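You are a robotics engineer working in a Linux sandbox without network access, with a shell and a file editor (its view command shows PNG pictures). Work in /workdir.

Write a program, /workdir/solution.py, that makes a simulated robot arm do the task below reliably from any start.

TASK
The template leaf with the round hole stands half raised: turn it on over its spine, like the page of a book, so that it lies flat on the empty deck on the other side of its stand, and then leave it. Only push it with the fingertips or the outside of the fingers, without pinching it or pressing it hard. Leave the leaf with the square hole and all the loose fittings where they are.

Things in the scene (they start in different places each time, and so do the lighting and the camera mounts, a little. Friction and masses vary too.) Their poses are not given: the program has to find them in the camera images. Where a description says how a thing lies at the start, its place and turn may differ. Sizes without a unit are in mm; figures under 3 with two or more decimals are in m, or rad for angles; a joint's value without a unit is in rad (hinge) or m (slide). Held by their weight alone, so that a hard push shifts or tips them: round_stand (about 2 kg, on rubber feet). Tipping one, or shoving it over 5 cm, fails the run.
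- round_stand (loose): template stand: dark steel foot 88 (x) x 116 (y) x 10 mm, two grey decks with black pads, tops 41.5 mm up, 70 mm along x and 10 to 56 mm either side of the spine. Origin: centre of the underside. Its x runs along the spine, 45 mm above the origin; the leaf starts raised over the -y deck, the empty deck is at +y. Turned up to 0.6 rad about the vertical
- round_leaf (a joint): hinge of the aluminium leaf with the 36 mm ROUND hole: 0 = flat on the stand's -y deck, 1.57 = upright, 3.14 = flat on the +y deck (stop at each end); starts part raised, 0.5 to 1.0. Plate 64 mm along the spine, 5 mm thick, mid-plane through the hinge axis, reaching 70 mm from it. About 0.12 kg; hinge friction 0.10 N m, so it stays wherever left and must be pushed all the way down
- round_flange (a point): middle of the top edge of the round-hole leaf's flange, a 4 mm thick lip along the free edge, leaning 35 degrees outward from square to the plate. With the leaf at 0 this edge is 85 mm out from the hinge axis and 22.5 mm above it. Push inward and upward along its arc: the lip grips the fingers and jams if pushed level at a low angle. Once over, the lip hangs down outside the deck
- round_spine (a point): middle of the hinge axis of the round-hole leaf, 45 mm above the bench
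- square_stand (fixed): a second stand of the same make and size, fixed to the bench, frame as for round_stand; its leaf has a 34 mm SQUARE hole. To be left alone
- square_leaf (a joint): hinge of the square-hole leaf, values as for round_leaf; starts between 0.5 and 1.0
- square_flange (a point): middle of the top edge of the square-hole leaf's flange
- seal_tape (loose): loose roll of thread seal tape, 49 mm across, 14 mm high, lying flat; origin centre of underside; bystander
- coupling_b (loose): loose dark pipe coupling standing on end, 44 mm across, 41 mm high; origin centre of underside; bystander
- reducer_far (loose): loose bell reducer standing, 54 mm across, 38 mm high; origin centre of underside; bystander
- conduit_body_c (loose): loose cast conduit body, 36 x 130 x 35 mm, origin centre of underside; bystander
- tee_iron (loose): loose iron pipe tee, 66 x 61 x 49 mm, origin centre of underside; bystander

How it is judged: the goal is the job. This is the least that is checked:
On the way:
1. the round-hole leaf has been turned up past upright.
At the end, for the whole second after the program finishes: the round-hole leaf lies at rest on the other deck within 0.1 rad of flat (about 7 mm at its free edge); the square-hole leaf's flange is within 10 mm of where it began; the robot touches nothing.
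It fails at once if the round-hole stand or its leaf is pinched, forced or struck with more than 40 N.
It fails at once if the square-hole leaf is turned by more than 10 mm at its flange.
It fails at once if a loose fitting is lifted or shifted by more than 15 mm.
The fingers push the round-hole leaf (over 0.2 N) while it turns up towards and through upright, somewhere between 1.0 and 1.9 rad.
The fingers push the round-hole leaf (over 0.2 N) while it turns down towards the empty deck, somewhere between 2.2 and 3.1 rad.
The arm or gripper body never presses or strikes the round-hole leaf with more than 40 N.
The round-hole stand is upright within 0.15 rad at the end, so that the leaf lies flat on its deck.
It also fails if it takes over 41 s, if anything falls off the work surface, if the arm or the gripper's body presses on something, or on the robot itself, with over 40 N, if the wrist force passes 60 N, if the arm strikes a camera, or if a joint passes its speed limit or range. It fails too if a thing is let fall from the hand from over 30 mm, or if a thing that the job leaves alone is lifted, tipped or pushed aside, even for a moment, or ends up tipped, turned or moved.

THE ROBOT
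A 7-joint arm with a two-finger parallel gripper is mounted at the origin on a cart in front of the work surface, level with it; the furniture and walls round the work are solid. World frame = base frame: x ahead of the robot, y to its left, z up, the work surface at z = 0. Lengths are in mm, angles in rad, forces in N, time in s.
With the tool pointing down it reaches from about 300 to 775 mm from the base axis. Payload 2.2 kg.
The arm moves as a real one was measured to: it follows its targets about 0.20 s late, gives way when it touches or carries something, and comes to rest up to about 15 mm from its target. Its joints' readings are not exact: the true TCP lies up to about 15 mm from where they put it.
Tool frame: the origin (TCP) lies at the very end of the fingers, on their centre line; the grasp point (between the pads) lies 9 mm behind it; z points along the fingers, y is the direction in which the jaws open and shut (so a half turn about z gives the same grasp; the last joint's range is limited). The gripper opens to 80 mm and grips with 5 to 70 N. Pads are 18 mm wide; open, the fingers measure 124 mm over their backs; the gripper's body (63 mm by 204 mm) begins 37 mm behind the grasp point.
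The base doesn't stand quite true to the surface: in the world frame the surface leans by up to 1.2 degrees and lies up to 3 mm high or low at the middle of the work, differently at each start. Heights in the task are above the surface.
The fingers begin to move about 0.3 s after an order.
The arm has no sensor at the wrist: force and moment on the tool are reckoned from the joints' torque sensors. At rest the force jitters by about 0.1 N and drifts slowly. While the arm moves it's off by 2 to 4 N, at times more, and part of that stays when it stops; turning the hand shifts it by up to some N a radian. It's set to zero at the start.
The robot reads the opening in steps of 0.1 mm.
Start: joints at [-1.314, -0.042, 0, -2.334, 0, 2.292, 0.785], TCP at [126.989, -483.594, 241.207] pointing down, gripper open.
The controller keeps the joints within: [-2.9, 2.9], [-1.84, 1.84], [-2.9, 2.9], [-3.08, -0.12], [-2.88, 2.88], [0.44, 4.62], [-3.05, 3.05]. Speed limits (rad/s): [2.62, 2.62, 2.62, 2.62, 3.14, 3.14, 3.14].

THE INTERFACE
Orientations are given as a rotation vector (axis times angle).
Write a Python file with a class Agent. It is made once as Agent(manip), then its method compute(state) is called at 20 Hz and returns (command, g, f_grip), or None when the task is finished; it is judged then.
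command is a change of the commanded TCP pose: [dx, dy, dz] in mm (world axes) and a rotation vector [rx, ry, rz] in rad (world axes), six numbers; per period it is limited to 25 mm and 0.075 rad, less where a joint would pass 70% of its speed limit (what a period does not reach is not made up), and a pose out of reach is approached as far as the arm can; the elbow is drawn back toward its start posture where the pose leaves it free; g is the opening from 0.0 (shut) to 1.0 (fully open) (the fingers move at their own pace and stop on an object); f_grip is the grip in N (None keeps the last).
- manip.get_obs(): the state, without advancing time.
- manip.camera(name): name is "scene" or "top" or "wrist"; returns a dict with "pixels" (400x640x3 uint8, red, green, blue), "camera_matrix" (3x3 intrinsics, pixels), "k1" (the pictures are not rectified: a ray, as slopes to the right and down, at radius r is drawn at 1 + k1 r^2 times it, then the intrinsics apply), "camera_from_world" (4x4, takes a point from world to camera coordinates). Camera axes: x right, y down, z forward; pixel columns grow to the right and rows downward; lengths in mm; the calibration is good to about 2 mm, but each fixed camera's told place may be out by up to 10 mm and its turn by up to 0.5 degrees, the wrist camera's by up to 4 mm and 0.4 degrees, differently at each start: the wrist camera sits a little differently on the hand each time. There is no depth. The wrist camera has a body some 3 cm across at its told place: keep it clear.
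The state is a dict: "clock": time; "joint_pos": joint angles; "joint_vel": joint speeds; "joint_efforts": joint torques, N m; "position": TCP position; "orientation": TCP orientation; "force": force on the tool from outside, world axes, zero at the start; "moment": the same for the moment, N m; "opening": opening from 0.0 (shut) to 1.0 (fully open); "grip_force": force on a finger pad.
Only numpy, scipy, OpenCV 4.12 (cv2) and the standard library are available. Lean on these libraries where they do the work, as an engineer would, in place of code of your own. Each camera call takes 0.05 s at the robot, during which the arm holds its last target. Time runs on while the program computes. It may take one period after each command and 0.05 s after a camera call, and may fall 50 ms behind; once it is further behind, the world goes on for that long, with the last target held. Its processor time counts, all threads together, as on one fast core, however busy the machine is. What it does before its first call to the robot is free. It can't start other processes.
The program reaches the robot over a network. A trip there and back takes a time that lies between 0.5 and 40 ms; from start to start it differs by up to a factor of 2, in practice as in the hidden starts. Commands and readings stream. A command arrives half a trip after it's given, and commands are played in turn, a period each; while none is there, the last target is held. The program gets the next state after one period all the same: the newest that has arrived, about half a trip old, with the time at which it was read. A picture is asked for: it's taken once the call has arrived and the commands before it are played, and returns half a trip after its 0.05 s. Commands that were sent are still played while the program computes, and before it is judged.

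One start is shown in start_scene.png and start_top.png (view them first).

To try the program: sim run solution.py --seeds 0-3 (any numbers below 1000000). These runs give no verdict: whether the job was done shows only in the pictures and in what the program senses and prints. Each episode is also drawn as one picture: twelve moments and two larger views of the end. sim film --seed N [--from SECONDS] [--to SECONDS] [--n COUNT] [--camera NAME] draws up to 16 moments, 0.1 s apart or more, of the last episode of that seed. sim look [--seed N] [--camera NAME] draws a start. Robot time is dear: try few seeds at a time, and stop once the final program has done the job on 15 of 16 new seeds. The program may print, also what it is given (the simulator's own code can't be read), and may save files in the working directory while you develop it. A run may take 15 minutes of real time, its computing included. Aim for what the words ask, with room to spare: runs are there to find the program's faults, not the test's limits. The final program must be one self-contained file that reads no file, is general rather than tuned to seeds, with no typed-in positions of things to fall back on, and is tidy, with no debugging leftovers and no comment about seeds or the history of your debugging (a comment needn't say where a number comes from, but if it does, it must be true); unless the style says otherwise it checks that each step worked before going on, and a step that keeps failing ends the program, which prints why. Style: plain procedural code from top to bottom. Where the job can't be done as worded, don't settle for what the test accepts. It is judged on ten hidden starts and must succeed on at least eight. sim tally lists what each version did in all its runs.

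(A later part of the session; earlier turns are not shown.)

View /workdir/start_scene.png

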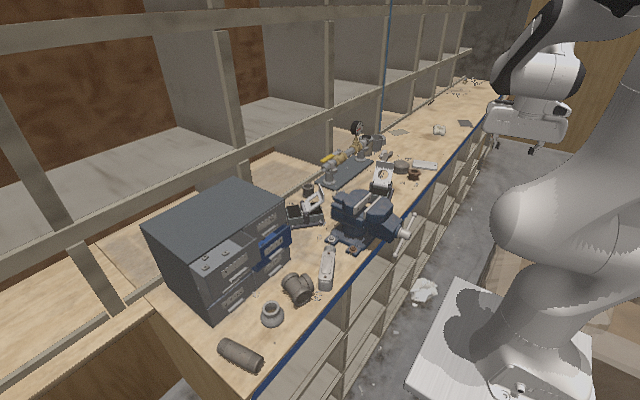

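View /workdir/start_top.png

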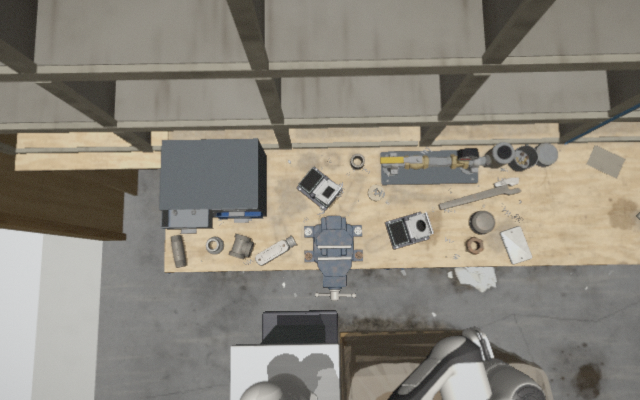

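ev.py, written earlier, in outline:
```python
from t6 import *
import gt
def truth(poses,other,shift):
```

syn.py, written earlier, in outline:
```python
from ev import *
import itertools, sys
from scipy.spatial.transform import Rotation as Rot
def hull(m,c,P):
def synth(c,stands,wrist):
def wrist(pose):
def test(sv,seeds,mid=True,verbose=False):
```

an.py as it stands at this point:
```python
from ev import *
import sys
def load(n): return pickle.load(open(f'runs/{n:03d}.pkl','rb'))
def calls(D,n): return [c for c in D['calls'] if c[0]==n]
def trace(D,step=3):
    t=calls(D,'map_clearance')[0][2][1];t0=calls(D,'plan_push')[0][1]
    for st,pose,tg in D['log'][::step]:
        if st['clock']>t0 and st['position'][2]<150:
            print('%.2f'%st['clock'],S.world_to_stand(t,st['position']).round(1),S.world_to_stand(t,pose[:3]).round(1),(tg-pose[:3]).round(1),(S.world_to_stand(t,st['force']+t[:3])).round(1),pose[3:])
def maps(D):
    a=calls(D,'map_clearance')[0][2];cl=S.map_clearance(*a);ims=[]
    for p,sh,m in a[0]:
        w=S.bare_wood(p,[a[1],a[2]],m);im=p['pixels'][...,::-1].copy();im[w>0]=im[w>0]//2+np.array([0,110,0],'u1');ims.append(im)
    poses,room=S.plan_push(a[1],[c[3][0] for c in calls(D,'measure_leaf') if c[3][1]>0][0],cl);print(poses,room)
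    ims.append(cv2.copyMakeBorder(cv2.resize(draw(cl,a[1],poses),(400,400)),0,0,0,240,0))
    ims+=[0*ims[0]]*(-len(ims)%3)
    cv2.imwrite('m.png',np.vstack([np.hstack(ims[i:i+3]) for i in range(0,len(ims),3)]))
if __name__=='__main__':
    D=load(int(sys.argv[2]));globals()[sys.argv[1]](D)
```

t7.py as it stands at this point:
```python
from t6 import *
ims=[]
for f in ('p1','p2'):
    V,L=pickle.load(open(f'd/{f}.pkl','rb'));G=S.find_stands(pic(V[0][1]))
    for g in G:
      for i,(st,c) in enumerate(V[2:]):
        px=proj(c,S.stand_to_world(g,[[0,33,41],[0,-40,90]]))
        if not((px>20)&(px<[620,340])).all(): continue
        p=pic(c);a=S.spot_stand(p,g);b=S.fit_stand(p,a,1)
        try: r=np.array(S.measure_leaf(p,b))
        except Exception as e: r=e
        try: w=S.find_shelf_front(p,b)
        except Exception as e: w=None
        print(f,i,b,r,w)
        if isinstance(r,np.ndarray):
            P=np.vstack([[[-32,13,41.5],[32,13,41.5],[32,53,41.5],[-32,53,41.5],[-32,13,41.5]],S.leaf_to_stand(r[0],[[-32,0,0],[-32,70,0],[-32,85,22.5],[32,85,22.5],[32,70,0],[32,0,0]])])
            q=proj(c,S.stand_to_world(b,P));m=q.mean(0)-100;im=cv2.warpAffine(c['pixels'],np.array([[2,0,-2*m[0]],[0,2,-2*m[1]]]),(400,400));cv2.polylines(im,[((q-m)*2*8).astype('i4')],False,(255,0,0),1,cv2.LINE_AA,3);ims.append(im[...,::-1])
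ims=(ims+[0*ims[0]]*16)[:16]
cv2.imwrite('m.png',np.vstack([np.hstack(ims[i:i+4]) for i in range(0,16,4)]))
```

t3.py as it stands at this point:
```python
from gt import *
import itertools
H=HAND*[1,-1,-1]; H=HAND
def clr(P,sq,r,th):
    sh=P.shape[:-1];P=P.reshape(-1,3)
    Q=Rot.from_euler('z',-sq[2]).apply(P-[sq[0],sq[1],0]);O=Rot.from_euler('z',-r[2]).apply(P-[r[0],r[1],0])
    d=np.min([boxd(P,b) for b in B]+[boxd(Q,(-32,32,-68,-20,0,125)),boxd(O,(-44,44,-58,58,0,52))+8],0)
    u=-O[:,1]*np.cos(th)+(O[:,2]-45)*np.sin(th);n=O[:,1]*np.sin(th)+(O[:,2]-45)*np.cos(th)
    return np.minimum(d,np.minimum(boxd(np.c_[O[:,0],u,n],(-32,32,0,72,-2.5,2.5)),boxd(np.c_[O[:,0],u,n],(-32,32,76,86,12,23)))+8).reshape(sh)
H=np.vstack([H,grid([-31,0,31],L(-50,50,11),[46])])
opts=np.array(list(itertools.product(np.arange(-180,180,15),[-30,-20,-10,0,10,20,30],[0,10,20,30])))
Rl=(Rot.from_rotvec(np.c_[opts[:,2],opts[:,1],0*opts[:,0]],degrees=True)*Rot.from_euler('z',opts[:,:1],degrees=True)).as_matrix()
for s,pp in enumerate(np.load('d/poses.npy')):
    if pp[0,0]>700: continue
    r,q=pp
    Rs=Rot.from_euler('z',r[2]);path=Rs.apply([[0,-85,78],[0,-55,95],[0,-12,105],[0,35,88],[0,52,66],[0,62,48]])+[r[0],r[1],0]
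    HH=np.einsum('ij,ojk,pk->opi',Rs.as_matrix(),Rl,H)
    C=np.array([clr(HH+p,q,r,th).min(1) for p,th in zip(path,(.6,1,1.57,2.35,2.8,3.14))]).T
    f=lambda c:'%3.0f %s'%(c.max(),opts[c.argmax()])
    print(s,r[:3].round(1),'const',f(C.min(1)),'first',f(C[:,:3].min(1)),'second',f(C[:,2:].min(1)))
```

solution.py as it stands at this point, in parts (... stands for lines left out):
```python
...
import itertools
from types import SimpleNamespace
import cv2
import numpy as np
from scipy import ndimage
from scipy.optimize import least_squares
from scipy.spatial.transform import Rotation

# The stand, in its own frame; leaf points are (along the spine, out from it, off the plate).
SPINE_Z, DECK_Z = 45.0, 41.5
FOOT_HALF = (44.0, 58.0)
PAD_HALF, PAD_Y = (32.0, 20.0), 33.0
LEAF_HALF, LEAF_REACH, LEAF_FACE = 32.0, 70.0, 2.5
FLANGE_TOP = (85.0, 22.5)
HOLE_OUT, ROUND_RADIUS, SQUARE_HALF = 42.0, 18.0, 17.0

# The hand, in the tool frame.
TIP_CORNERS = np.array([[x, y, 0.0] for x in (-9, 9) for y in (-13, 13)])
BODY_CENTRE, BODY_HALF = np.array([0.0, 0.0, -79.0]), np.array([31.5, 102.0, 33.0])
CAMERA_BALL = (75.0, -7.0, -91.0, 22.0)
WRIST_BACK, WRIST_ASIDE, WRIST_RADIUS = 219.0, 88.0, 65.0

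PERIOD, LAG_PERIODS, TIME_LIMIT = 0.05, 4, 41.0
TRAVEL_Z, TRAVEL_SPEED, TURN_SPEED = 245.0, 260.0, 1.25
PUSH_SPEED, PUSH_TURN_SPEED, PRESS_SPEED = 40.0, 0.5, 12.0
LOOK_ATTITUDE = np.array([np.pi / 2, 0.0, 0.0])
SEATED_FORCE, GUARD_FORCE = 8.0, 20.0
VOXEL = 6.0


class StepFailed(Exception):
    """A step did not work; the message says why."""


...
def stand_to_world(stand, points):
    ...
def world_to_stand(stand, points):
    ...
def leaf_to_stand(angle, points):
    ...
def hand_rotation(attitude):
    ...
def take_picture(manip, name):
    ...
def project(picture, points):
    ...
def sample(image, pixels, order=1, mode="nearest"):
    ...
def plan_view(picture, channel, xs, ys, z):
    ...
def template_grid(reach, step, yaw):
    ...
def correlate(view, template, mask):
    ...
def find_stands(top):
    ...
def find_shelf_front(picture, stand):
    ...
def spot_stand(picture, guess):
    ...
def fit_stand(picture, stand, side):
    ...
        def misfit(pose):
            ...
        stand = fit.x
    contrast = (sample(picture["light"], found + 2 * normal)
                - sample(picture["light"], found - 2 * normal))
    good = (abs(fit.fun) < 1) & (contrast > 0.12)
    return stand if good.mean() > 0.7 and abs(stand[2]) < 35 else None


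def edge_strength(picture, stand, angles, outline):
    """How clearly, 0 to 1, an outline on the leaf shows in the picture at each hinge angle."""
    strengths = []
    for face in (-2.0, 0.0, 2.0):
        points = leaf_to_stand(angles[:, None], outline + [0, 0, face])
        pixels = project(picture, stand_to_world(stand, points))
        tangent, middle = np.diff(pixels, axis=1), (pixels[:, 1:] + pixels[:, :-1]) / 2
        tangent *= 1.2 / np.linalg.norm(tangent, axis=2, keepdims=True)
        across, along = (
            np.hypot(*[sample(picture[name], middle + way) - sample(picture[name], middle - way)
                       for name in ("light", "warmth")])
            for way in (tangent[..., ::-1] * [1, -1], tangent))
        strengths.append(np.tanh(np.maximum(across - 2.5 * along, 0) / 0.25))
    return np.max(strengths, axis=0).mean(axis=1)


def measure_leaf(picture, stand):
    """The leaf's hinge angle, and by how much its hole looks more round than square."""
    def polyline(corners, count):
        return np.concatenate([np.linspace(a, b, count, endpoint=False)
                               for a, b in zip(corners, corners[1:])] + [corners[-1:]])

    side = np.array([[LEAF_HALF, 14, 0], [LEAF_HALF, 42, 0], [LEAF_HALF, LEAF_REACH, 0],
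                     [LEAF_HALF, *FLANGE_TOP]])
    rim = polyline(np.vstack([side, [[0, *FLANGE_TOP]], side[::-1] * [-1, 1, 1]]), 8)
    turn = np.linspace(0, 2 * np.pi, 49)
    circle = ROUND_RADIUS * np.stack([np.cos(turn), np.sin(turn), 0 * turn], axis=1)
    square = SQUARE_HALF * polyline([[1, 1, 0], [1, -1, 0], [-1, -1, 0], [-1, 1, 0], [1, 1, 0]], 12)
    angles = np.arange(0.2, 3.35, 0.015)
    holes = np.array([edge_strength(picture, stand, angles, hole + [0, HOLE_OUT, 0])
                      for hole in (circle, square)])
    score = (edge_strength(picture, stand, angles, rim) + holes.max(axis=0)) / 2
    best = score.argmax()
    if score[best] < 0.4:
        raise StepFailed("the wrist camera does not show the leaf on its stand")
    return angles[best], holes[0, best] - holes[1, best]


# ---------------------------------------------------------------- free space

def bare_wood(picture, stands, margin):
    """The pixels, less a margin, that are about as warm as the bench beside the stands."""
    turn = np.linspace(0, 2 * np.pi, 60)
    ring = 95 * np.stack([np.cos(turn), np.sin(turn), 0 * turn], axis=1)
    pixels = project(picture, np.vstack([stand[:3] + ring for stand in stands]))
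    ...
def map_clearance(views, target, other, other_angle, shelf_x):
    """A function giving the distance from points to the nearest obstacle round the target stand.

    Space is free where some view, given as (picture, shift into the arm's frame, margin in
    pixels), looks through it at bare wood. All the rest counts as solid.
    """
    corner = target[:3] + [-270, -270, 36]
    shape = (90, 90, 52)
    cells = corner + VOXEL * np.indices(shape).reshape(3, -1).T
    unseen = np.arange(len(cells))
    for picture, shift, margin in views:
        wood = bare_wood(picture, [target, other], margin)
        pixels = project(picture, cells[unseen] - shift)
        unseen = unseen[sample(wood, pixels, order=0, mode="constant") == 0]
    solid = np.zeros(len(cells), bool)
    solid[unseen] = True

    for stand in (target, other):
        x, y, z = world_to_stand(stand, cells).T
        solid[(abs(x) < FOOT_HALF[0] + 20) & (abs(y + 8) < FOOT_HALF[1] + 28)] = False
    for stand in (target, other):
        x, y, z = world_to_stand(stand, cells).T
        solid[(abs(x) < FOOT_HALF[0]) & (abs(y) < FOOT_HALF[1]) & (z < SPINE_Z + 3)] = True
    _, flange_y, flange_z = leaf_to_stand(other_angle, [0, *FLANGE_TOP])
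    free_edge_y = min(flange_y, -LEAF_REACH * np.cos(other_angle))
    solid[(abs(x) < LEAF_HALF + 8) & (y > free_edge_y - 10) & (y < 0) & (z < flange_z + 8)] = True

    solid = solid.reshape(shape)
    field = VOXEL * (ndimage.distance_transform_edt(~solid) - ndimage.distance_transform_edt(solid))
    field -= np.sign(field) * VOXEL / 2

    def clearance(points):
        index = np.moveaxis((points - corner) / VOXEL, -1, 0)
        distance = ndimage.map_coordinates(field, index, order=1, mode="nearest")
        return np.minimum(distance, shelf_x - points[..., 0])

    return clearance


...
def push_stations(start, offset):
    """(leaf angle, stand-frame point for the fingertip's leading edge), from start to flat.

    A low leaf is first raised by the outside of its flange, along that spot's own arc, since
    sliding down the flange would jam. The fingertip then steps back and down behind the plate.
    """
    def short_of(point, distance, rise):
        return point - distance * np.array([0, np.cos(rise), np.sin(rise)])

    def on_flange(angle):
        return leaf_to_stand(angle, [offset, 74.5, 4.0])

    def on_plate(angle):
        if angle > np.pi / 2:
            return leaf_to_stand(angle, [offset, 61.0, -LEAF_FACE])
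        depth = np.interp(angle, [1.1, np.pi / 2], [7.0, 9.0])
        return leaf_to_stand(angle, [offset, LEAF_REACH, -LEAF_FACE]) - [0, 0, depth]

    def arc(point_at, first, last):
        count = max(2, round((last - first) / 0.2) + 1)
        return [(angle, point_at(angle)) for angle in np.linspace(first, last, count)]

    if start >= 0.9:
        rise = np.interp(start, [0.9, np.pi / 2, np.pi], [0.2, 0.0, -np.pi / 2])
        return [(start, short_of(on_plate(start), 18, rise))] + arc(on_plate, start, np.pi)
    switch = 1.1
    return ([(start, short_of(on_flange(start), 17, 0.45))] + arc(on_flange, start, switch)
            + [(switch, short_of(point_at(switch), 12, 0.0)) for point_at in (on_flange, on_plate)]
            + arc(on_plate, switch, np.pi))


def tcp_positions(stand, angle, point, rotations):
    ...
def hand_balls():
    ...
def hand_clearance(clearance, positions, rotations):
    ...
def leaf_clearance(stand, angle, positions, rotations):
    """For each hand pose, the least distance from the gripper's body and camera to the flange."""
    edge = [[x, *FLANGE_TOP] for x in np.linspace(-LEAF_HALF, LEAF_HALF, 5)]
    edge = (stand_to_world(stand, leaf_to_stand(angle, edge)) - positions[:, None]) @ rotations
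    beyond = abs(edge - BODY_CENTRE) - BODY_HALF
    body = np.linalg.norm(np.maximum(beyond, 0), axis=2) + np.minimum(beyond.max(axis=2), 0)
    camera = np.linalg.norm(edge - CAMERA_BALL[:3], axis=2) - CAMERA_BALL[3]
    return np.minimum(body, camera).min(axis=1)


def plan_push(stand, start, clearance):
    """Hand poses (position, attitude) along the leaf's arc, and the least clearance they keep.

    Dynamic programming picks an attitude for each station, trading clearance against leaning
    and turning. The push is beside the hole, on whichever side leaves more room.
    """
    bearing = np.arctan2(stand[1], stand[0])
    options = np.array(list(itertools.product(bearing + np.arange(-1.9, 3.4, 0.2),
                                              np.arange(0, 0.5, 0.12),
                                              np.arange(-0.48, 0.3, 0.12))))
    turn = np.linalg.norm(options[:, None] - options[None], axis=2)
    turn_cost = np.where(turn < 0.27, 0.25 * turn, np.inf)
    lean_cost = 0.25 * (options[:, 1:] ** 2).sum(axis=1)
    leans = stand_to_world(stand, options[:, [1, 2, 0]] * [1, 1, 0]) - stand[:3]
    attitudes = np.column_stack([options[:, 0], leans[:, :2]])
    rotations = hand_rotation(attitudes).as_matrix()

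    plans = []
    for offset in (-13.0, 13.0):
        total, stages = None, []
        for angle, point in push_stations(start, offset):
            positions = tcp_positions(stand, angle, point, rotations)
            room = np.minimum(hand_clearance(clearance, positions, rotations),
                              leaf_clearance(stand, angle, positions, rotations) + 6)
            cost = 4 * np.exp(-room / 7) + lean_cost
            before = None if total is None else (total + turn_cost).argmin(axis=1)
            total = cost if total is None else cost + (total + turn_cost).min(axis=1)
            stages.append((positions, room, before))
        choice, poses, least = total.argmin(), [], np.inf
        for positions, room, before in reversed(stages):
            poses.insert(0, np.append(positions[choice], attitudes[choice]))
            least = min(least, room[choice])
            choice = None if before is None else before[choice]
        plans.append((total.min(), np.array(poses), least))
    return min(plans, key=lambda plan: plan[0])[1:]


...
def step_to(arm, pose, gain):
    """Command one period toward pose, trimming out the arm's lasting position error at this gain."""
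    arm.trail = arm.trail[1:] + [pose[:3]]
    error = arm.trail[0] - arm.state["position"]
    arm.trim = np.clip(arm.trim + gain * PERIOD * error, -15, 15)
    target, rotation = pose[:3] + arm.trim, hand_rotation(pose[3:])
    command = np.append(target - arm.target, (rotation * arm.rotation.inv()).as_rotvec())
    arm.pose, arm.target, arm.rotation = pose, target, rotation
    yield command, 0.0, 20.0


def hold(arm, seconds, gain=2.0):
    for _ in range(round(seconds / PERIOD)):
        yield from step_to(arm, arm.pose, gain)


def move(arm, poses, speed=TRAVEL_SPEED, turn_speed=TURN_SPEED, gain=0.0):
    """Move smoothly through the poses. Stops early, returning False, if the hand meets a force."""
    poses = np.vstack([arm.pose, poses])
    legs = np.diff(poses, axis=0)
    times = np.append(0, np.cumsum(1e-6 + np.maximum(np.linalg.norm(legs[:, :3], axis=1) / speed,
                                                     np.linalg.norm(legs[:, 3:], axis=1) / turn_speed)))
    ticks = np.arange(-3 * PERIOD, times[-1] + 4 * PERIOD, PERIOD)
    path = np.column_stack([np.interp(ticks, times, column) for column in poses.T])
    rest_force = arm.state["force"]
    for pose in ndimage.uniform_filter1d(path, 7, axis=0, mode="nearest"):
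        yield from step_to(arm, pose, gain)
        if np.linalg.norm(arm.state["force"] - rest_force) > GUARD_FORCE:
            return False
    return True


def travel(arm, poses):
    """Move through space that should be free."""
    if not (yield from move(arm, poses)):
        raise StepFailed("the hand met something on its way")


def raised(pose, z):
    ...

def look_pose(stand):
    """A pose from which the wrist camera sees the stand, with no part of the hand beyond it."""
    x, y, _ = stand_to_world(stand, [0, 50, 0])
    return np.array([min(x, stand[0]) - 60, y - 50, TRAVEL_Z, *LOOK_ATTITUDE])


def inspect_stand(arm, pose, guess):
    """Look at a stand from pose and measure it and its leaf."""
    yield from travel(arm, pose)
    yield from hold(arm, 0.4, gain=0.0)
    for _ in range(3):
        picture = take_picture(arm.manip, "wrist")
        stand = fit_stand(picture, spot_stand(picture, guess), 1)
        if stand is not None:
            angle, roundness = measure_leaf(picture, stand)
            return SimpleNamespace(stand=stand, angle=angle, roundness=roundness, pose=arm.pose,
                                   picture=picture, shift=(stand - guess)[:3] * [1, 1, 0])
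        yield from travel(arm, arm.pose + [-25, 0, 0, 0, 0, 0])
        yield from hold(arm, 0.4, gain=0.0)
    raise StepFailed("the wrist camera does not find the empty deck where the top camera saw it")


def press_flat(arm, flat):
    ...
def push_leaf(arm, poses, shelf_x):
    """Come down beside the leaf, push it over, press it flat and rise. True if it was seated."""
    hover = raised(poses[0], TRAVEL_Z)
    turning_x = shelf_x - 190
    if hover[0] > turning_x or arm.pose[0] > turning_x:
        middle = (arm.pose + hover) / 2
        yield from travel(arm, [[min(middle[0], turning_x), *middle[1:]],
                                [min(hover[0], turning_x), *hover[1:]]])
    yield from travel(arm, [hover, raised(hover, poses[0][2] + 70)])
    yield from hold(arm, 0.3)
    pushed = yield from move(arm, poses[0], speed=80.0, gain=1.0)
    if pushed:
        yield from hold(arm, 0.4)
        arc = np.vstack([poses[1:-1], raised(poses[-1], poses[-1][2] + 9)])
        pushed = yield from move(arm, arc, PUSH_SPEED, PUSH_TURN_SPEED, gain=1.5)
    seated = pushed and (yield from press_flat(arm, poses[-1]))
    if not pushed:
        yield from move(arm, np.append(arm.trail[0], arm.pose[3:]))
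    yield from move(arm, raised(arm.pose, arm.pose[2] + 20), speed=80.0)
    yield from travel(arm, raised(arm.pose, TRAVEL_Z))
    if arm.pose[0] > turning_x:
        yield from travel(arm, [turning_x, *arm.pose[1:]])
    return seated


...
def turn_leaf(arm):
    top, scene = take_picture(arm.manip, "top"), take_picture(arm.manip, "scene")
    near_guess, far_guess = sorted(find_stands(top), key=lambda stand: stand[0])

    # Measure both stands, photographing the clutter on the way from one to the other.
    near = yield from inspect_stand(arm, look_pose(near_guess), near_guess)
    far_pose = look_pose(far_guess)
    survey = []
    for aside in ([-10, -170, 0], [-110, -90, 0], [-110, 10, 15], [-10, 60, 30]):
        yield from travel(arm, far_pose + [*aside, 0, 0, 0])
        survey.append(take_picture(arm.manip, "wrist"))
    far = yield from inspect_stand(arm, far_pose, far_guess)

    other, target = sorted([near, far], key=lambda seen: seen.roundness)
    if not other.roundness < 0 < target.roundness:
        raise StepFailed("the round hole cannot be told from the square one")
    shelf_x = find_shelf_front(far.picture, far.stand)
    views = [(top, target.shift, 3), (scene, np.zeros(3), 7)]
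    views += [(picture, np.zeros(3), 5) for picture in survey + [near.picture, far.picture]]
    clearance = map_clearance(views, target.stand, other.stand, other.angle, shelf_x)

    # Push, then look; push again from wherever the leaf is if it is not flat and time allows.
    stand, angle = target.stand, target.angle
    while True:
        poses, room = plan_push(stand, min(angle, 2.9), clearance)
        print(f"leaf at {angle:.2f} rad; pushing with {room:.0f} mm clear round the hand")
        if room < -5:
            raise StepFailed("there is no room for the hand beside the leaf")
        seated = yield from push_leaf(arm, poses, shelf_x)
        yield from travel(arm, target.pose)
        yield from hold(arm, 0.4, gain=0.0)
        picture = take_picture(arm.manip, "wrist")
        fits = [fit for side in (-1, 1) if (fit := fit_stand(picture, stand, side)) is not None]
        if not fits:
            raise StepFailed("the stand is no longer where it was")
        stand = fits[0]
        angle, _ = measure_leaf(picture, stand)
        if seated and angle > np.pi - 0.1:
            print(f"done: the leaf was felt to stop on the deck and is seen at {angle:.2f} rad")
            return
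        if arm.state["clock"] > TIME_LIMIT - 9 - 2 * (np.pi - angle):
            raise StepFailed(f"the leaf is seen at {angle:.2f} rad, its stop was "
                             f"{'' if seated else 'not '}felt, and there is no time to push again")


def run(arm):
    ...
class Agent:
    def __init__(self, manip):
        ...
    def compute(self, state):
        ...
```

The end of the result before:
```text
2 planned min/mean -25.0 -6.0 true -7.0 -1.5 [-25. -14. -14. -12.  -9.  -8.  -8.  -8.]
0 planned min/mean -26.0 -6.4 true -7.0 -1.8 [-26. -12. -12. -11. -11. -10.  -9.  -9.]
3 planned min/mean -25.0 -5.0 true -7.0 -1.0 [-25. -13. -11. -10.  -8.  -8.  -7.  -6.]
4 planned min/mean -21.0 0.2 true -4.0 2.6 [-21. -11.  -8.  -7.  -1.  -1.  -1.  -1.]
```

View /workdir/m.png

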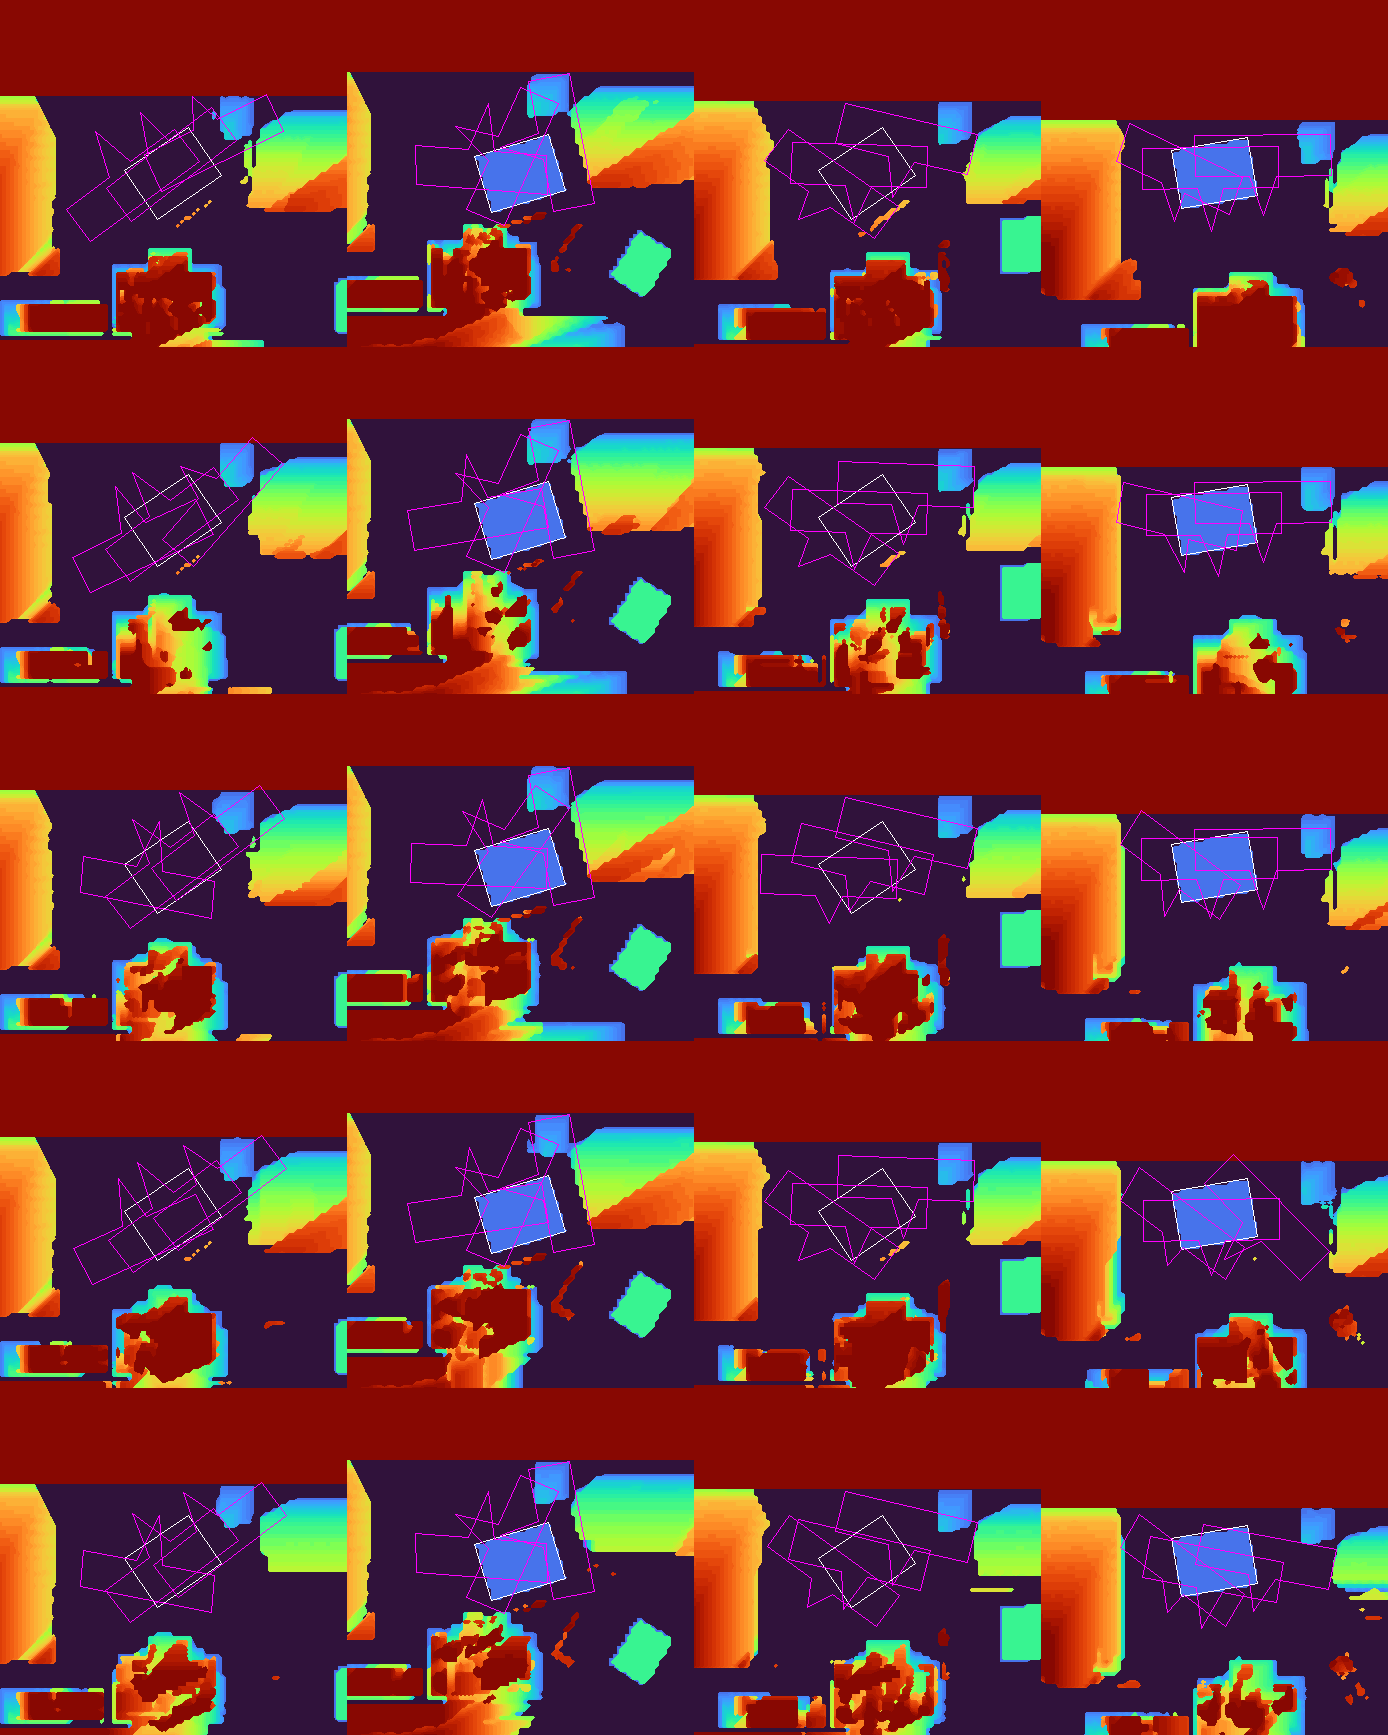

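```bash
cd /workdir; cat > t8.py <<'E'
from ev import *
import sys
src=open('solution.py').read()
def mk(rep):
    s=src
    for a,b in rep: assert a in s,a; s=s.replace(a,b)
    ns={};exec(s,ns);return ns
def perfect(far,near,wall=True):
    def cl(P):
        sh=P.shape[:-1];P=P.reshape(-1,3)
        d=[gt.boxd(P,b) for b in gt.B]+[gt.boxd(S.world_to_stand(near,P),(-40,40,-70,0,0,125)),gt.boxd(S.world_to_stand(far,P),(-44,44,-58,58,0,48))]+([750-P[:,0]] if wall else [])
        return np.min(d,0).reshape(sh)
    return cl
VAR=[[],[('turn < 0.27','turn < 0.65')],[('turn < 0.27','turn < 0.65'),('np.arange(-0.48, 0.3, 0.12)','np.arange(-0.72, 0.5, 0.12)')],[('turn < 0.27','turn < 0.65'),('np.arange(-0.48, 0.3, 0.12)','np.arange(-0.72, 0.5, 0.12)'),('(-13.0, 13.0)','(-19.,19.)'),('np.arange(0, 0.5, 0.12)','np.arange(0, 0.75, 0.12)')]]
def f(i):
    ns=mk(VAR[i]);o=[]
    for s in [1,6,9,16,20,11,37,22,3,18]:
        pp=np.load('d/poses.npy')[s];far,near=[np.array([p[0]+3,p[1]-2,0,np.clip(p[2]+.05,-.6,.6)]) for p in pp]
        o.append([ns['plan_push'](far,th,perfect(far,near))[1] for th in (.5,.92)])
    return np.round(o).T
from multiprocessing import Pool
for r in Pool(4).map(f,range(4)): print(r)
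E
OMP_NUM_THREADS=1 python3 t8.py
```

```text
[[ 6. 21. 10. 20. 22. 21. 18. 14. 22. 27.]
 [14. 22. 14. 20. 20. 23. 19. 20. 21. 23.]]
[[ 6. 21. 10. 20. 23. 21. 18. 14. 22. 25.]
 [14. 22. 14. 20. 20. 23. 19. 20. 21. 23.]]
[[ 6. 21. 17. 20. 23. 21. 18. 17. 22. 25.]
 [14. 22. 14. 20. 20. 23. 19. 20. 21. 23.]]
[[ 5. 23. 15. 21. 24. 21. 20. 21. 24. 25.]
 [16. 23. 22. 22. 18. 24. 22. 20. 25. 23.]]
```

```bash
cd /workdir; cat > t9.py <<'E'
from syn import *
from multiprocessing import Pool
seeds=[1,6,9,16,20,11,37,22,3,18]
# candidates: camera x from the shelf, y from the far stand, tcp z, yaw, leans
C=[(x,y,z,yaw,lx,ly) for x in (-60,-130,-220,-320,-420) for y in (-280,-200,-120,-40,60,140,200) for z in (245,320) for yaw in (0,.8,1.57,2.4) for lx,ly in ((0,0),(.35,0),(-.35,0),(0,.3),(0,-.3))]
def pose(c,far):
    R=S.hand_rotation(c[3:]);p=np.array([750+c[0],far[1]+c[1],0])-R.apply([75,-7,-91]);p[2]=c[2];return np.r_[p,c[3:]]
def ok(c):
    p=pose(c,np.zeros(4));return (p[:3]+S.hand_rotation(p[3:]).apply(S.hand_balls()[:,:3]))[:,0].max()+10<712
C=[c for c in C if ok(c)];print(len(C))
def f(s):
    pp=np.load('d/poses.npy')[s];far,near=[np.array([p[0]+3,p[1]-2,0,np.clip(p[2]+.05,-.6,.6)]) for p in pp]
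    P=far[:3]+gt.grid(np.arange(-200,200,6),np.arange(-220,220,6),np.arange(70,200,6));L=S.world_to_stand(far,P)
    r=np.hypot(L[:,0],np.maximum(abs(L[:,1]+5)-65,0));k=(r<125)&(P[:,0]<750)&~((abs(L[:,0])<64)&(abs(L[:,1]+8)<86));P=P[k]
    P=P[np.min([gt.boxd(P,b) for b in gt.B],0)>3]
    fr=lambda p,m,P:S.sample(S.bare_wood(p,0,m),S.project(p,P),0,'constant')>0
    for p,m in [(synth(D0['top'],[far,near],0),3),(synth(D0['scene'],[far,near],0),7),(synth(wrist(S.look_pose(far)),[far,near],1),3),(synth(wrist(S.look_pose(near)),[far,near],1),3)]: P=P[~fr(p,m,P)]
    return np.array([fr(synth(wrist(pose(c,far)),[far,near],1),3,P) for c in C])
M=np.hstack(Pool(4).map(f,seeds));left=np.ones(M.shape[1],bool);print(left.sum())
for k in range(7):
    g=(M&left).sum(1);o=np.argsort(-g);print([(C[i],int(g[i])) for i in o[:4]]);left&=~M[o[0]];print(left.sum())
E
OMP_NUM_THREADS=1 python3 t9.py
```

```text
1050
36530
[((-420, 140, 320, 1.57, 0, -0.3), 15716), ((-60, 140, 320, 0, -0.35, 0), 14537), ((-320, 140, 320, 2.4, 0, -0.3), 13513), ((-420, 140, 320, 2.4, 0, -0.3), 12869)]
20814
[((-60, 60, 245, 0, -0.35, 0), 7726), ((-60, -200, 320, 0, 0.35, 0), 7648), ((-60, -200, 320, 0, 0, 0), 7230), ((-60, -120, 320, 0, 0.35, 0), 7138)]
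13088
[((-320, -120, 320, 2.4, 0.35, 0), 3768), ((-420, -40, 320, 2.4, 0, -0.3), 3741), ((-220, -280, 320, 0, 0.35, 0), 3595), ((-320, -40, 320, 2.4, 0.35, 0), 3582)]
9320
[((-220, 200, 245, 2.4, -0.35, 0), 2321), ((-60, -200, 320, 0, 0.35, 0), 1982), ((-420, -120, 245, 2.4, 0, -0.3), 1848), ((-60, -280, 320, 0, 0.35, 0), 1768)]
6999
[((-420, -120, 245, 2.4, 0, -0.3), 1579), ((-60, -200, 320, 0, 0.35, 0), 1529), ((-60, -200, 320, 0, 0, 0), 1470), ((-60, -200, 320, 0, 0, -0.3), 1452)]
5420
[((-60, -280, 320, 0, 0.35, 0), 837), ((-60, -280, 320, 0, 0, -0.3), 827), ((-420, -40, 245, 2.4, 0, -0.3), 799), ((-60, -280, 320, 0, 0, 0), 798)]
4583
[((-420, -40, 245, 2.4, 0, -0.3), 792), ((-220, -280, 320, 0, 0.35, 0), 744), ((-320, 140, 245, 2.4, -0.35, 0), 710), ((-420, -40, 320, 2.4, 0, -0.3), 695)]
3791
```

```bash
cd /workdir; python3 - <<'E'
s=open('solution.py').read()
def rep(a,b):
    global s
    assert a in s,a
    s=s.replace(a,b)
rep('''    pixels), looks through it at bare wood. All the rest counts as solid.
''','''    pixels), looks through it at bare wood. The rest counts as solid, unless it floats.
''')
rep('''    solid = solid.reshape(shape)
''','''    solid = solid.reshape(shape)
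    for level in range(1, shape[2]):
        solid[..., level] &= ndimage.binary_dilation(solid[..., level - 1])
''')
rep('''def move(arm, poses, speed=TRAVEL_SPEED, turn_speed=TURN_SPEED, gain=0.0):
    """Move smoothly through the poses. Stops early, returning False, if the hand meets a force."""
''','''def move(arm, poses, speed=TRAVEL_SPEED, turn_speed=TURN_SPEED, gain=0.0, album=None):
    """Move smoothly through the poses, adding wrist pictures to the album if there is one.

    Stops early, returning False, if the hand meets a force.
    """
''')
rep('''    for pose in ndimage.uniform_filter1d(path, 7, axis=0, mode="nearest"):
        yield from step_to(arm, pose, gain)
''','''    for count, pose in enumerate(ndimage.uniform_filter1d(path, 7, axis=0, mode="nearest"), 1):
        yield from step_to(arm, pose, gain)
        if album is not None and count % 8 == 0:
            album.append(take_picture(arm.manip, "wrist"))
''')
rep('''def travel(arm, poses):''','''def travel(arm, poses, album=None):''')
rep('''move(arm, poses)):''','''move(arm, poses, album=album)):''')
rep('''def inspect_stand(''','''def orbit_poses(pose):
    """A high loop on the robot's side of a look pose, the camera aimed inward over the clutter."""
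    return pose + np.array([[-190, -170, 40, 0.4, 0.1, -0.3],
                            [-190, 70, 75, 0.3, 0.0, -0.3],
                            [-60, 80, 50, 0.0, -0.3, -0.1]])


def shelf_pass_poses(stand, shelf_x):
    """A pass along the shelves by a stand, the camera next to them and aimed back inward."""
    x = shelf_x - CAMERA_BALL[0] - 65
    return np.array([[x - 60, stand[1] + 30, TRAVEL_Z + 35, 0.5, -0.3, 0.0],
                     [x, stand[1] + 30, TRAVEL_Z + 35, 0.0, -0.3, 0.0],
                     [x, stand[1] - 170, TRAVEL_Z + 60, 0.0, 0.3, 0.0]])


def inspect_stand(''')
a=s.index('    survey = []');b=s.index('    far = yield')
s=s[:a]+'''    survey = []
    yield from travel(arm, orbit_poses(far_pose), survey)
'''+s[b:]
rep('''    views = [(top''','''    if target.stand[0] > shelf_x - TURNING_ROOM:
        yield from travel(arm, shelf_pass_poses(target.stand, shelf_x), survey)
        survey.append(take_picture(arm.manip, "wrist"))
    views = [(top''')
rep('shelf_x - 190','shelf_x - TURNING_ROOM')
rep('VOXEL = 6.0','TURNING_ROOM = 190.0\nVOXEL = 6.0')
rep('(-13.0, 13.0)','(-15.0, 15.0)')
rep('np.arange(-0.48, 0.3, 0.12)','np.arange(-0.6, 0.4, 0.12)')
open('solution.py','w').write(s)
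E
cat > t10.py <<'E'
from syn import *
from multiprocessing import Pool
def f(s):
    pp=np.load('d/poses.npy')[s];far,near=[np.array([p[0]+3,p[1]-2,0,np.clip(p[2]+.05,-.6,.6)]) for p in pp]
    def along(ps):
        ps=np.vstack(ps);l=np.diff(ps,axis=0);t=np.r_[0,np.cumsum(np.maximum(np.linalg.norm(l[:,:3],axis=1)/260,np.linalg.norm(l[:,3:],axis=1)/1.25))]
        return list(np.array([np.interp(np.arange(.1,t[-1],.4),t,c) for c in ps.T]).T)
    ps=[S.look_pose(near),S.look_pose(far)]+along([S.look_pose(near),S.orbit_poses(S.look_pose(far))])+along([S.look_pose(far),S.shelf_pass_poses(far,750)])+[S.shelf_pass_poses(far,750)[-1]]
    views=[(synth(D0['top'],[far,near],0),0,3),(synth(D0['scene'],[far,near],0),0,7)]+[(synth(wrist(p),[far,near],1),0,5) for p in ps]
    cl=S.map_clearance(views,far,near,.75,750);o=[]
    for th in (.5,.92):
        poses,room=S.plan_push(far,th,cl);o+=[room,truth(poses,near,np.zeros(3)).min()]
    im=draw(cl,far,poses)
    cl=S.map_clearance(views[:-5],near,far,.75,750)
    for th in (.5,.92):
        poses,room=S.plan_push(near,th,cl);o+=[room,truth(poses,far,np.zeros(3)).min()]
    print(s,len(ps),far,np.round(o),flush=True);return im
r=Pool(4).map(f,[1,6,9,16,20,11,37,22,3,18,38,10])
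cv2.imwrite('m.png',np.vstack([np.hstack(r[i:i+4]) for i in (0,4,8)]))
E
OMP_NUM_THREADS=1 python3 t10.py
```

View /workdir/m.png

```text
6 13 [ 597.   -208.      0.      0.29] [20. 27. 18. 27. 21. 18. 21. 18.]
9 13 [ 641.  -124.     0.     0.6] [11. 18. 18. 20. 21. 17. 21. 17.]
16 13 [ 669.   -100.      0.      0.17] [14. 10. 14. 10. 20. 35. 23. 35.]
1 13 [ 633.  -160.     0.     0.6] [ 2.  2. 14. 18. 25. 42. 24. 42.]
20 13 [625.   -64.     0.    -0.31] [18. 18. 18. 17. 19. 36. 20. 36.]
11 13 [629.   -88.     0.    -0.55] [10. 14. 10. 14. 25. 30. 24. 30.]
37 13 [657.   -76.     0.     0.41] [12. 16. 17. 16. 25. 28. 25. 28.]
22 13 [ 629.   -160.      0.      0.41] [14. 14. 16. 18. 25. 43. 24. 43.]
3 13 [649.   -84.     0.     0.29] [19. 16. 20. 16. 25. 39. 27. 39.]
10 13 [ 609.   -152.      0.     -0.07] [23. 26. 24. 30. 17. 30. 16. 30.]
38 13 [ 589.   -148.      0.      0.17] [22. 18. 22. 18. 16. 17. 16. 17.]
18 13 [585.   -72.     0.     0.17] [23. 25. 17. 20. 26. 25. 23. 25.]
```

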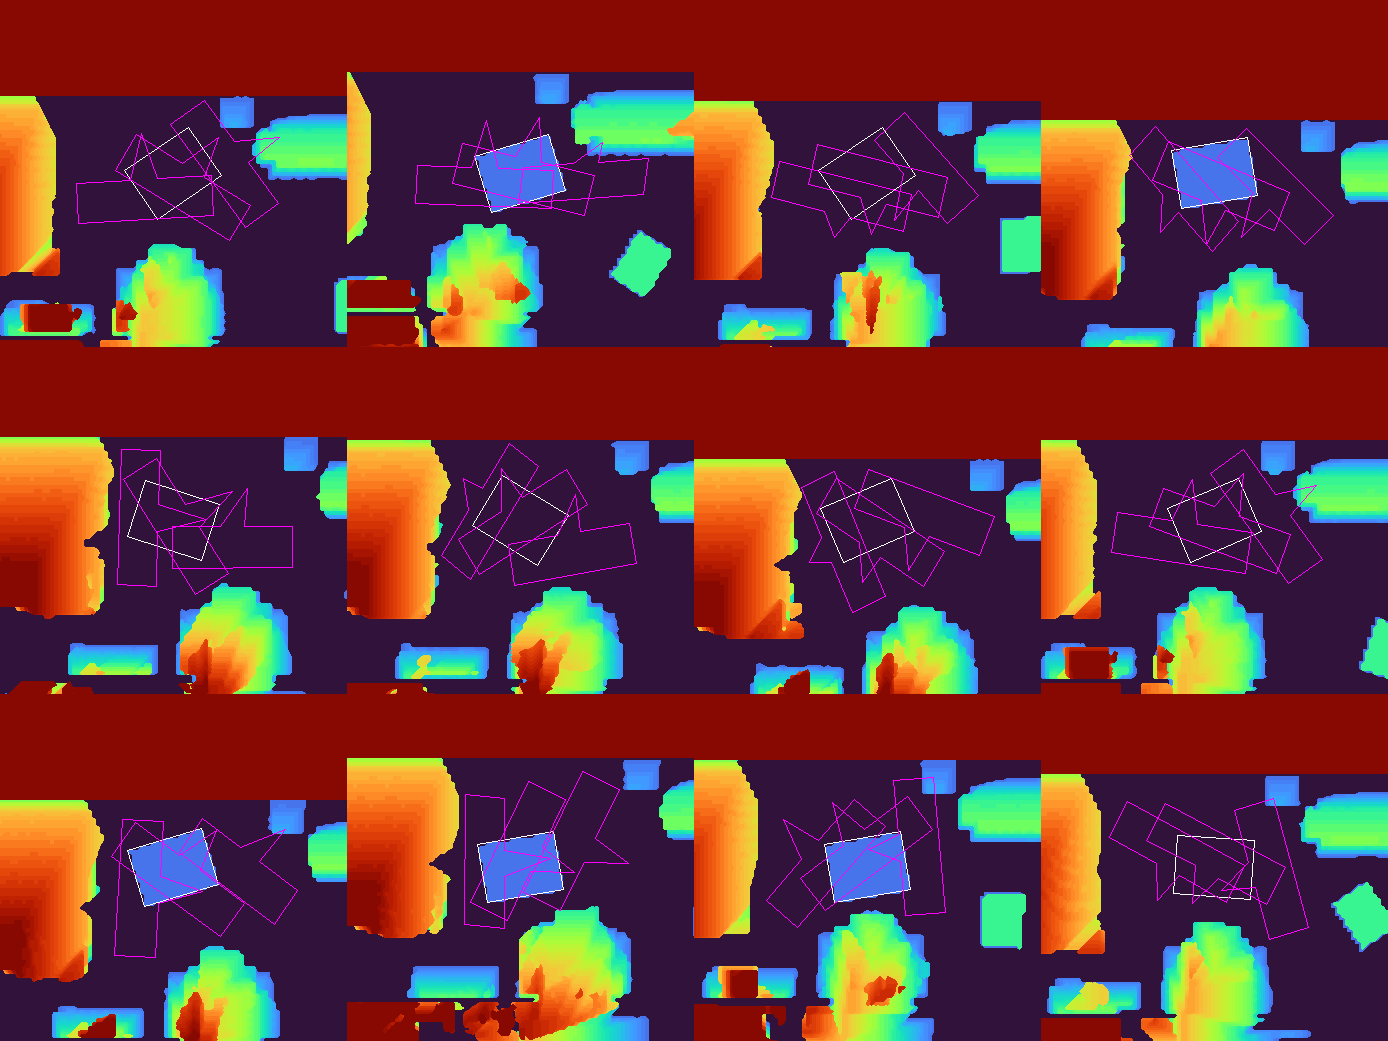

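```bash
cd /workdir; python3 - <<'E'
s=open('solution.py').read()
def rep(a,b):
    global s
    assert a in s,a
    s=s.replace(a,b)
a=s.index('def edge_strength');b=s.index('# ---------------------------------------------------------------- free space')
s=s[:a]+'''def edge_strength(picture, stand, angles, outline, half_thickness, outward):
    """How clearly, 0 to 1, an outline on the leaf shows in the picture at each hinge angle.

    Of the two faces' edges, the one on the silhouette counts: the outer one along the rim
    (outward 1) and the inner one round a hole (outward -1).
    """
    front, back = (project(picture, stand_to_world(stand, leaf_to_stand(angles[:, None], face)))
                   for face in (outline + half_thickness, outline - half_thickness))
    tangent = np.diff(front, axis=1)
    tangent *= 1.4 / np.linalg.norm(tangent, axis=2, keepdims=True)
    front, back = ((face[:, 1:] + face[:, :-1]) / 2 for face in (front, back))
    normal = tangent[..., ::-1] * [1, -1]
    normal *= outward * np.sign((normal * (front - front.mean(axis=1, keepdims=True)))
                                .sum(axis=2, keepdims=True))
    edge = np.where(((front - back) * normal).sum(axis=2, keepdims=True) > 0, front, back)
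    across, along = (np.hypot(*[sample(picture[name], edge + way) - sample(picture[name], edge - way)
                                for name in ("light", "warmth")]) for way in (normal, tangent))
    return np.tanh(np.maximum(across - 2.5 * along, 0) / 0.25).mean(axis=1)


def measure_leaf(picture, stand):
    """The leaf's hinge angle, and by how much its hole looks more round than square."""
    def polyline(corners, count):
        return np.concatenate([np.linspace(a, b, count, endpoint=False)
                               for a, b in zip(corners, corners[1:])] + [corners[-1:]])

    side = np.array([[LEAF_HALF, 14, 0], [LEAF_HALF, 42, 0], [LEAF_HALF, LEAF_REACH, 0],
                     [LEAF_HALF, *FLANGE_TOP]])
    rim = polyline(np.vstack([side, [[0, *FLANGE_TOP]], side[::-1] * [-1, 1, 1]]), 8)
    plate = np.array([0, 0, LEAF_FACE])
    rim_thickness = np.where(rim[:, 2:] > 0, FLANGE_FACE, plate)
    turn = np.linspace(0, 2 * np.pi, 49)
    circle = ROUND_RADIUS * np.stack([np.cos(turn), np.sin(turn), 0 * turn], axis=1)
    square = SQUARE_HALF * polyline([[1, 1, 0], [1, -1, 0], [-1, -1, 0], [-1, 1, 0], [1, 1, 0]], 12)
    angles = np.arange(0.2, 3.35, 0.015)
    holes = np.array([edge_strength(picture, stand, angles, hole + [0, HOLE_OUT, 0], plate, -1)
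                      for hole in (circle, square)])
    score = (edge_strength(picture, stand, angles, rim, rim_thickness, 1) + holes.max(axis=0)) / 2
    best = ndimage.gaussian_filter1d(score, 1.5).argmax()
    if score[best] < 0.35:
        raise StepFailed("the wrist camera does not show the leaf on its stand")
    return angles[best], holes[0, best] - holes[1, best]


'''+s[b:]
rep('FLANGE_TOP = (85.0, 22.5)','FLANGE_TOP, FLANGE_FACE = (85.0, 22.5), (0.0, -1.64, 1.15)')
rep('''    edge = [[x, *FLANGE_TOP] for x in np.linspace(-LEAF_HALF, LEAF_HALF, 5)]
''','''    edge = [[x, *line] for x in np.linspace(-LEAF_HALF, LEAF_HALF, 5)
            for line in (FLANGE_TOP, (LEAF_REACH, 0), (HOLE_OUT, 0))]
''')
rep('body and camera to the flange.','body and camera to the leaf.')
rep('0.25 * turn, np.inf','0.7 * turn, np.inf');rep('lean_cost = 0.25','lean_cost = 0.4')
rep('hover = raised(poses[0], TRAVEL_Z)','hover = raised(poses[0], HOVER_Z)');rep('raised(arm.pose, TRAVEL_Z)','raised(arm.pose, HOVER_Z)')
rep('TRAVEL_Z, TRAVEL_SPEED, TURN_SPEED = 245.0, 260.0, 1.25','TRAVEL_Z, HOVER_Z = 245.0, 265.0\nTRAVEL_SPEED, TURN_SPEED = 260.0, 1.25')
rep('target, rotation = pose[:3] + arm.trim, ','target = pose[:3] + arm.trim + np.clip(0.3 * gain * error, -6, 6)\n    rotation = ')
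rep('point_at(switch), 12,','point_at(switch), 14,')
open('solution.py','w').write(s)
E
cat > t11.py <<'E'
from an import *
src=open('solution.py').read().replace('return angles[best], holes[0, best] - holes[1, best]','return angles[best], holes[0, best] - holes[1, best],score[best]');ns={};exec(src,ns)
for n in map(int,sys.argv[1:]):
    D=load(n)
    for c in calls(D,'fit_stand'):
        if c[3] is None: continue
        p=min(D['pics'][2:],key=lambda p:abs(p[0]['clock']-c[1]))[1]
        print(n,c[3],np.array(ns['measure_leaf'](p,c[3])))
E
python3 t11.py 0 1; python3 t7.py; cat solution.py hook.py > dev.py; sim run dev.py --seeds 1
```

```text
0 [ 421.32 -416.76    2.99   -0.12] [ 0.67 -0.49  0.7 ]
0 [ 623.7  -170.56   -0.61    0.57] [0.74 0.53 0.6 ]
1 [ 494.67 -405.53   -0.92    0.73] [0.97 0.57 0.65]
1 [ 620.68 -170.96    4.02   -0.22] [ 1.01 -0.45  0.75]
1 [ 493.82 -405.72   -0.33    0.73] [3.05 0.69 0.69]
p1 0 [ 493.89 -406.58    3.59    0.72] [1.   0.34] 609.8935460772472
p1 1 [ 496.48 -406.09    2.73    0.73] [0.97 0.61] 612.4813292845658
p1 2 [ 497.08 -403.77    0.68    0.73] [0.95 0.61] 614.0829781736509
p1 3 [ 498.56 -406.32   13.54    0.72] [1.   0.47] 613.5569129525401
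p1 4 [ 621.74 -171.27    3.29   -0.22] [ 1.  -0.5] 740.73788320215
p1 5 [ 619.67 -169.29    4.92   -0.23] [ 1.   -0.46] None
p2 2 [ 433.74 -418.33   -5.41    0.04] [0.98 0.68] 612.7353190368817
p2 7 [ 437.   -421.87    2.72    0.03] [0.97 0.62] 614.9984399110986
p2 8 [ 436.8  -422.28    2.22    0.03] [0.97 0.61] 615.8005840544283
p2 14 [ 439.51 -422.62    8.25    0.02] [1.01 0.61] 613.5070518003424
p2 4 [641.31 -94.9    0.63   0.21] [ 0.8  -0.47] 743.3138730099001
p2 7 [635.95 -99.09  -0.31   0.22] [ 0.83 -0.32] 737.9532108220492
p2 8 [ 632.92 -100.1     2.02    0.22] [ 0.83 -0.34] 735.9186691360233
p2 9 [636.96 -98.88   6.13   0.21] the wrist camera does not show the leaf on its stand None
p2 11 [640.83 -99.77   5.47   0.2 ] [ 0.8  -0.34] 742.8276611986981
p2 12 [ 641.76 -102.01    0.84    0.2 ] [ 0.79 -0.39] 742.7572686906735
p2 13 [ 640.22 -101.27   -2.65    0.2 ] [ 0.8  -0.54] 740.2177817113005
p2 14 [ 639.54 -101.65   -3.63    0.21] [ 0.85 -0.36] None
p2 15 [ 640.31 -101.39   -2.57    0.21] [ 0.89 -0.05] 739.3127589130062
p2 16 [ 640.41 -101.69   -0.96    0.21] the wrist camera does not show the leaf on its stand 740.4107332057149
seed 1: ran (25.62 s, 0.9 s of it while the program computed)
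  peaks (forces smoothed over 0.04 s; joint_speed as a share of its limit): {'wrist_N': 23.35, 'joint_speed': 0.48}
  printed:
    leaf at 0.74 rad; pushing with 18 mm clear round the hand
    stopped: the wrist camera does not show the leaf on its stand
    dump 2
    fit_stand 3.4 [ 421.32 -416.76    2.99   -0.12]
    measure_leaf 3.4 [ 0.67 -0.49]
    fit_stand 7.3 [ 623.94 -170.4    -1.22    0.56]
    measure_leaf 7.3 [0.74 0.53]
    find_shelf_front 7.3 736.9392623851868
    fit_stand 24.2 None
    fit_stand 24.2 [ 623.98 -170.02    0.5     0.56]
seed 1 drawn, picture: /workdir/pics/film_6_1.png
1 run
```

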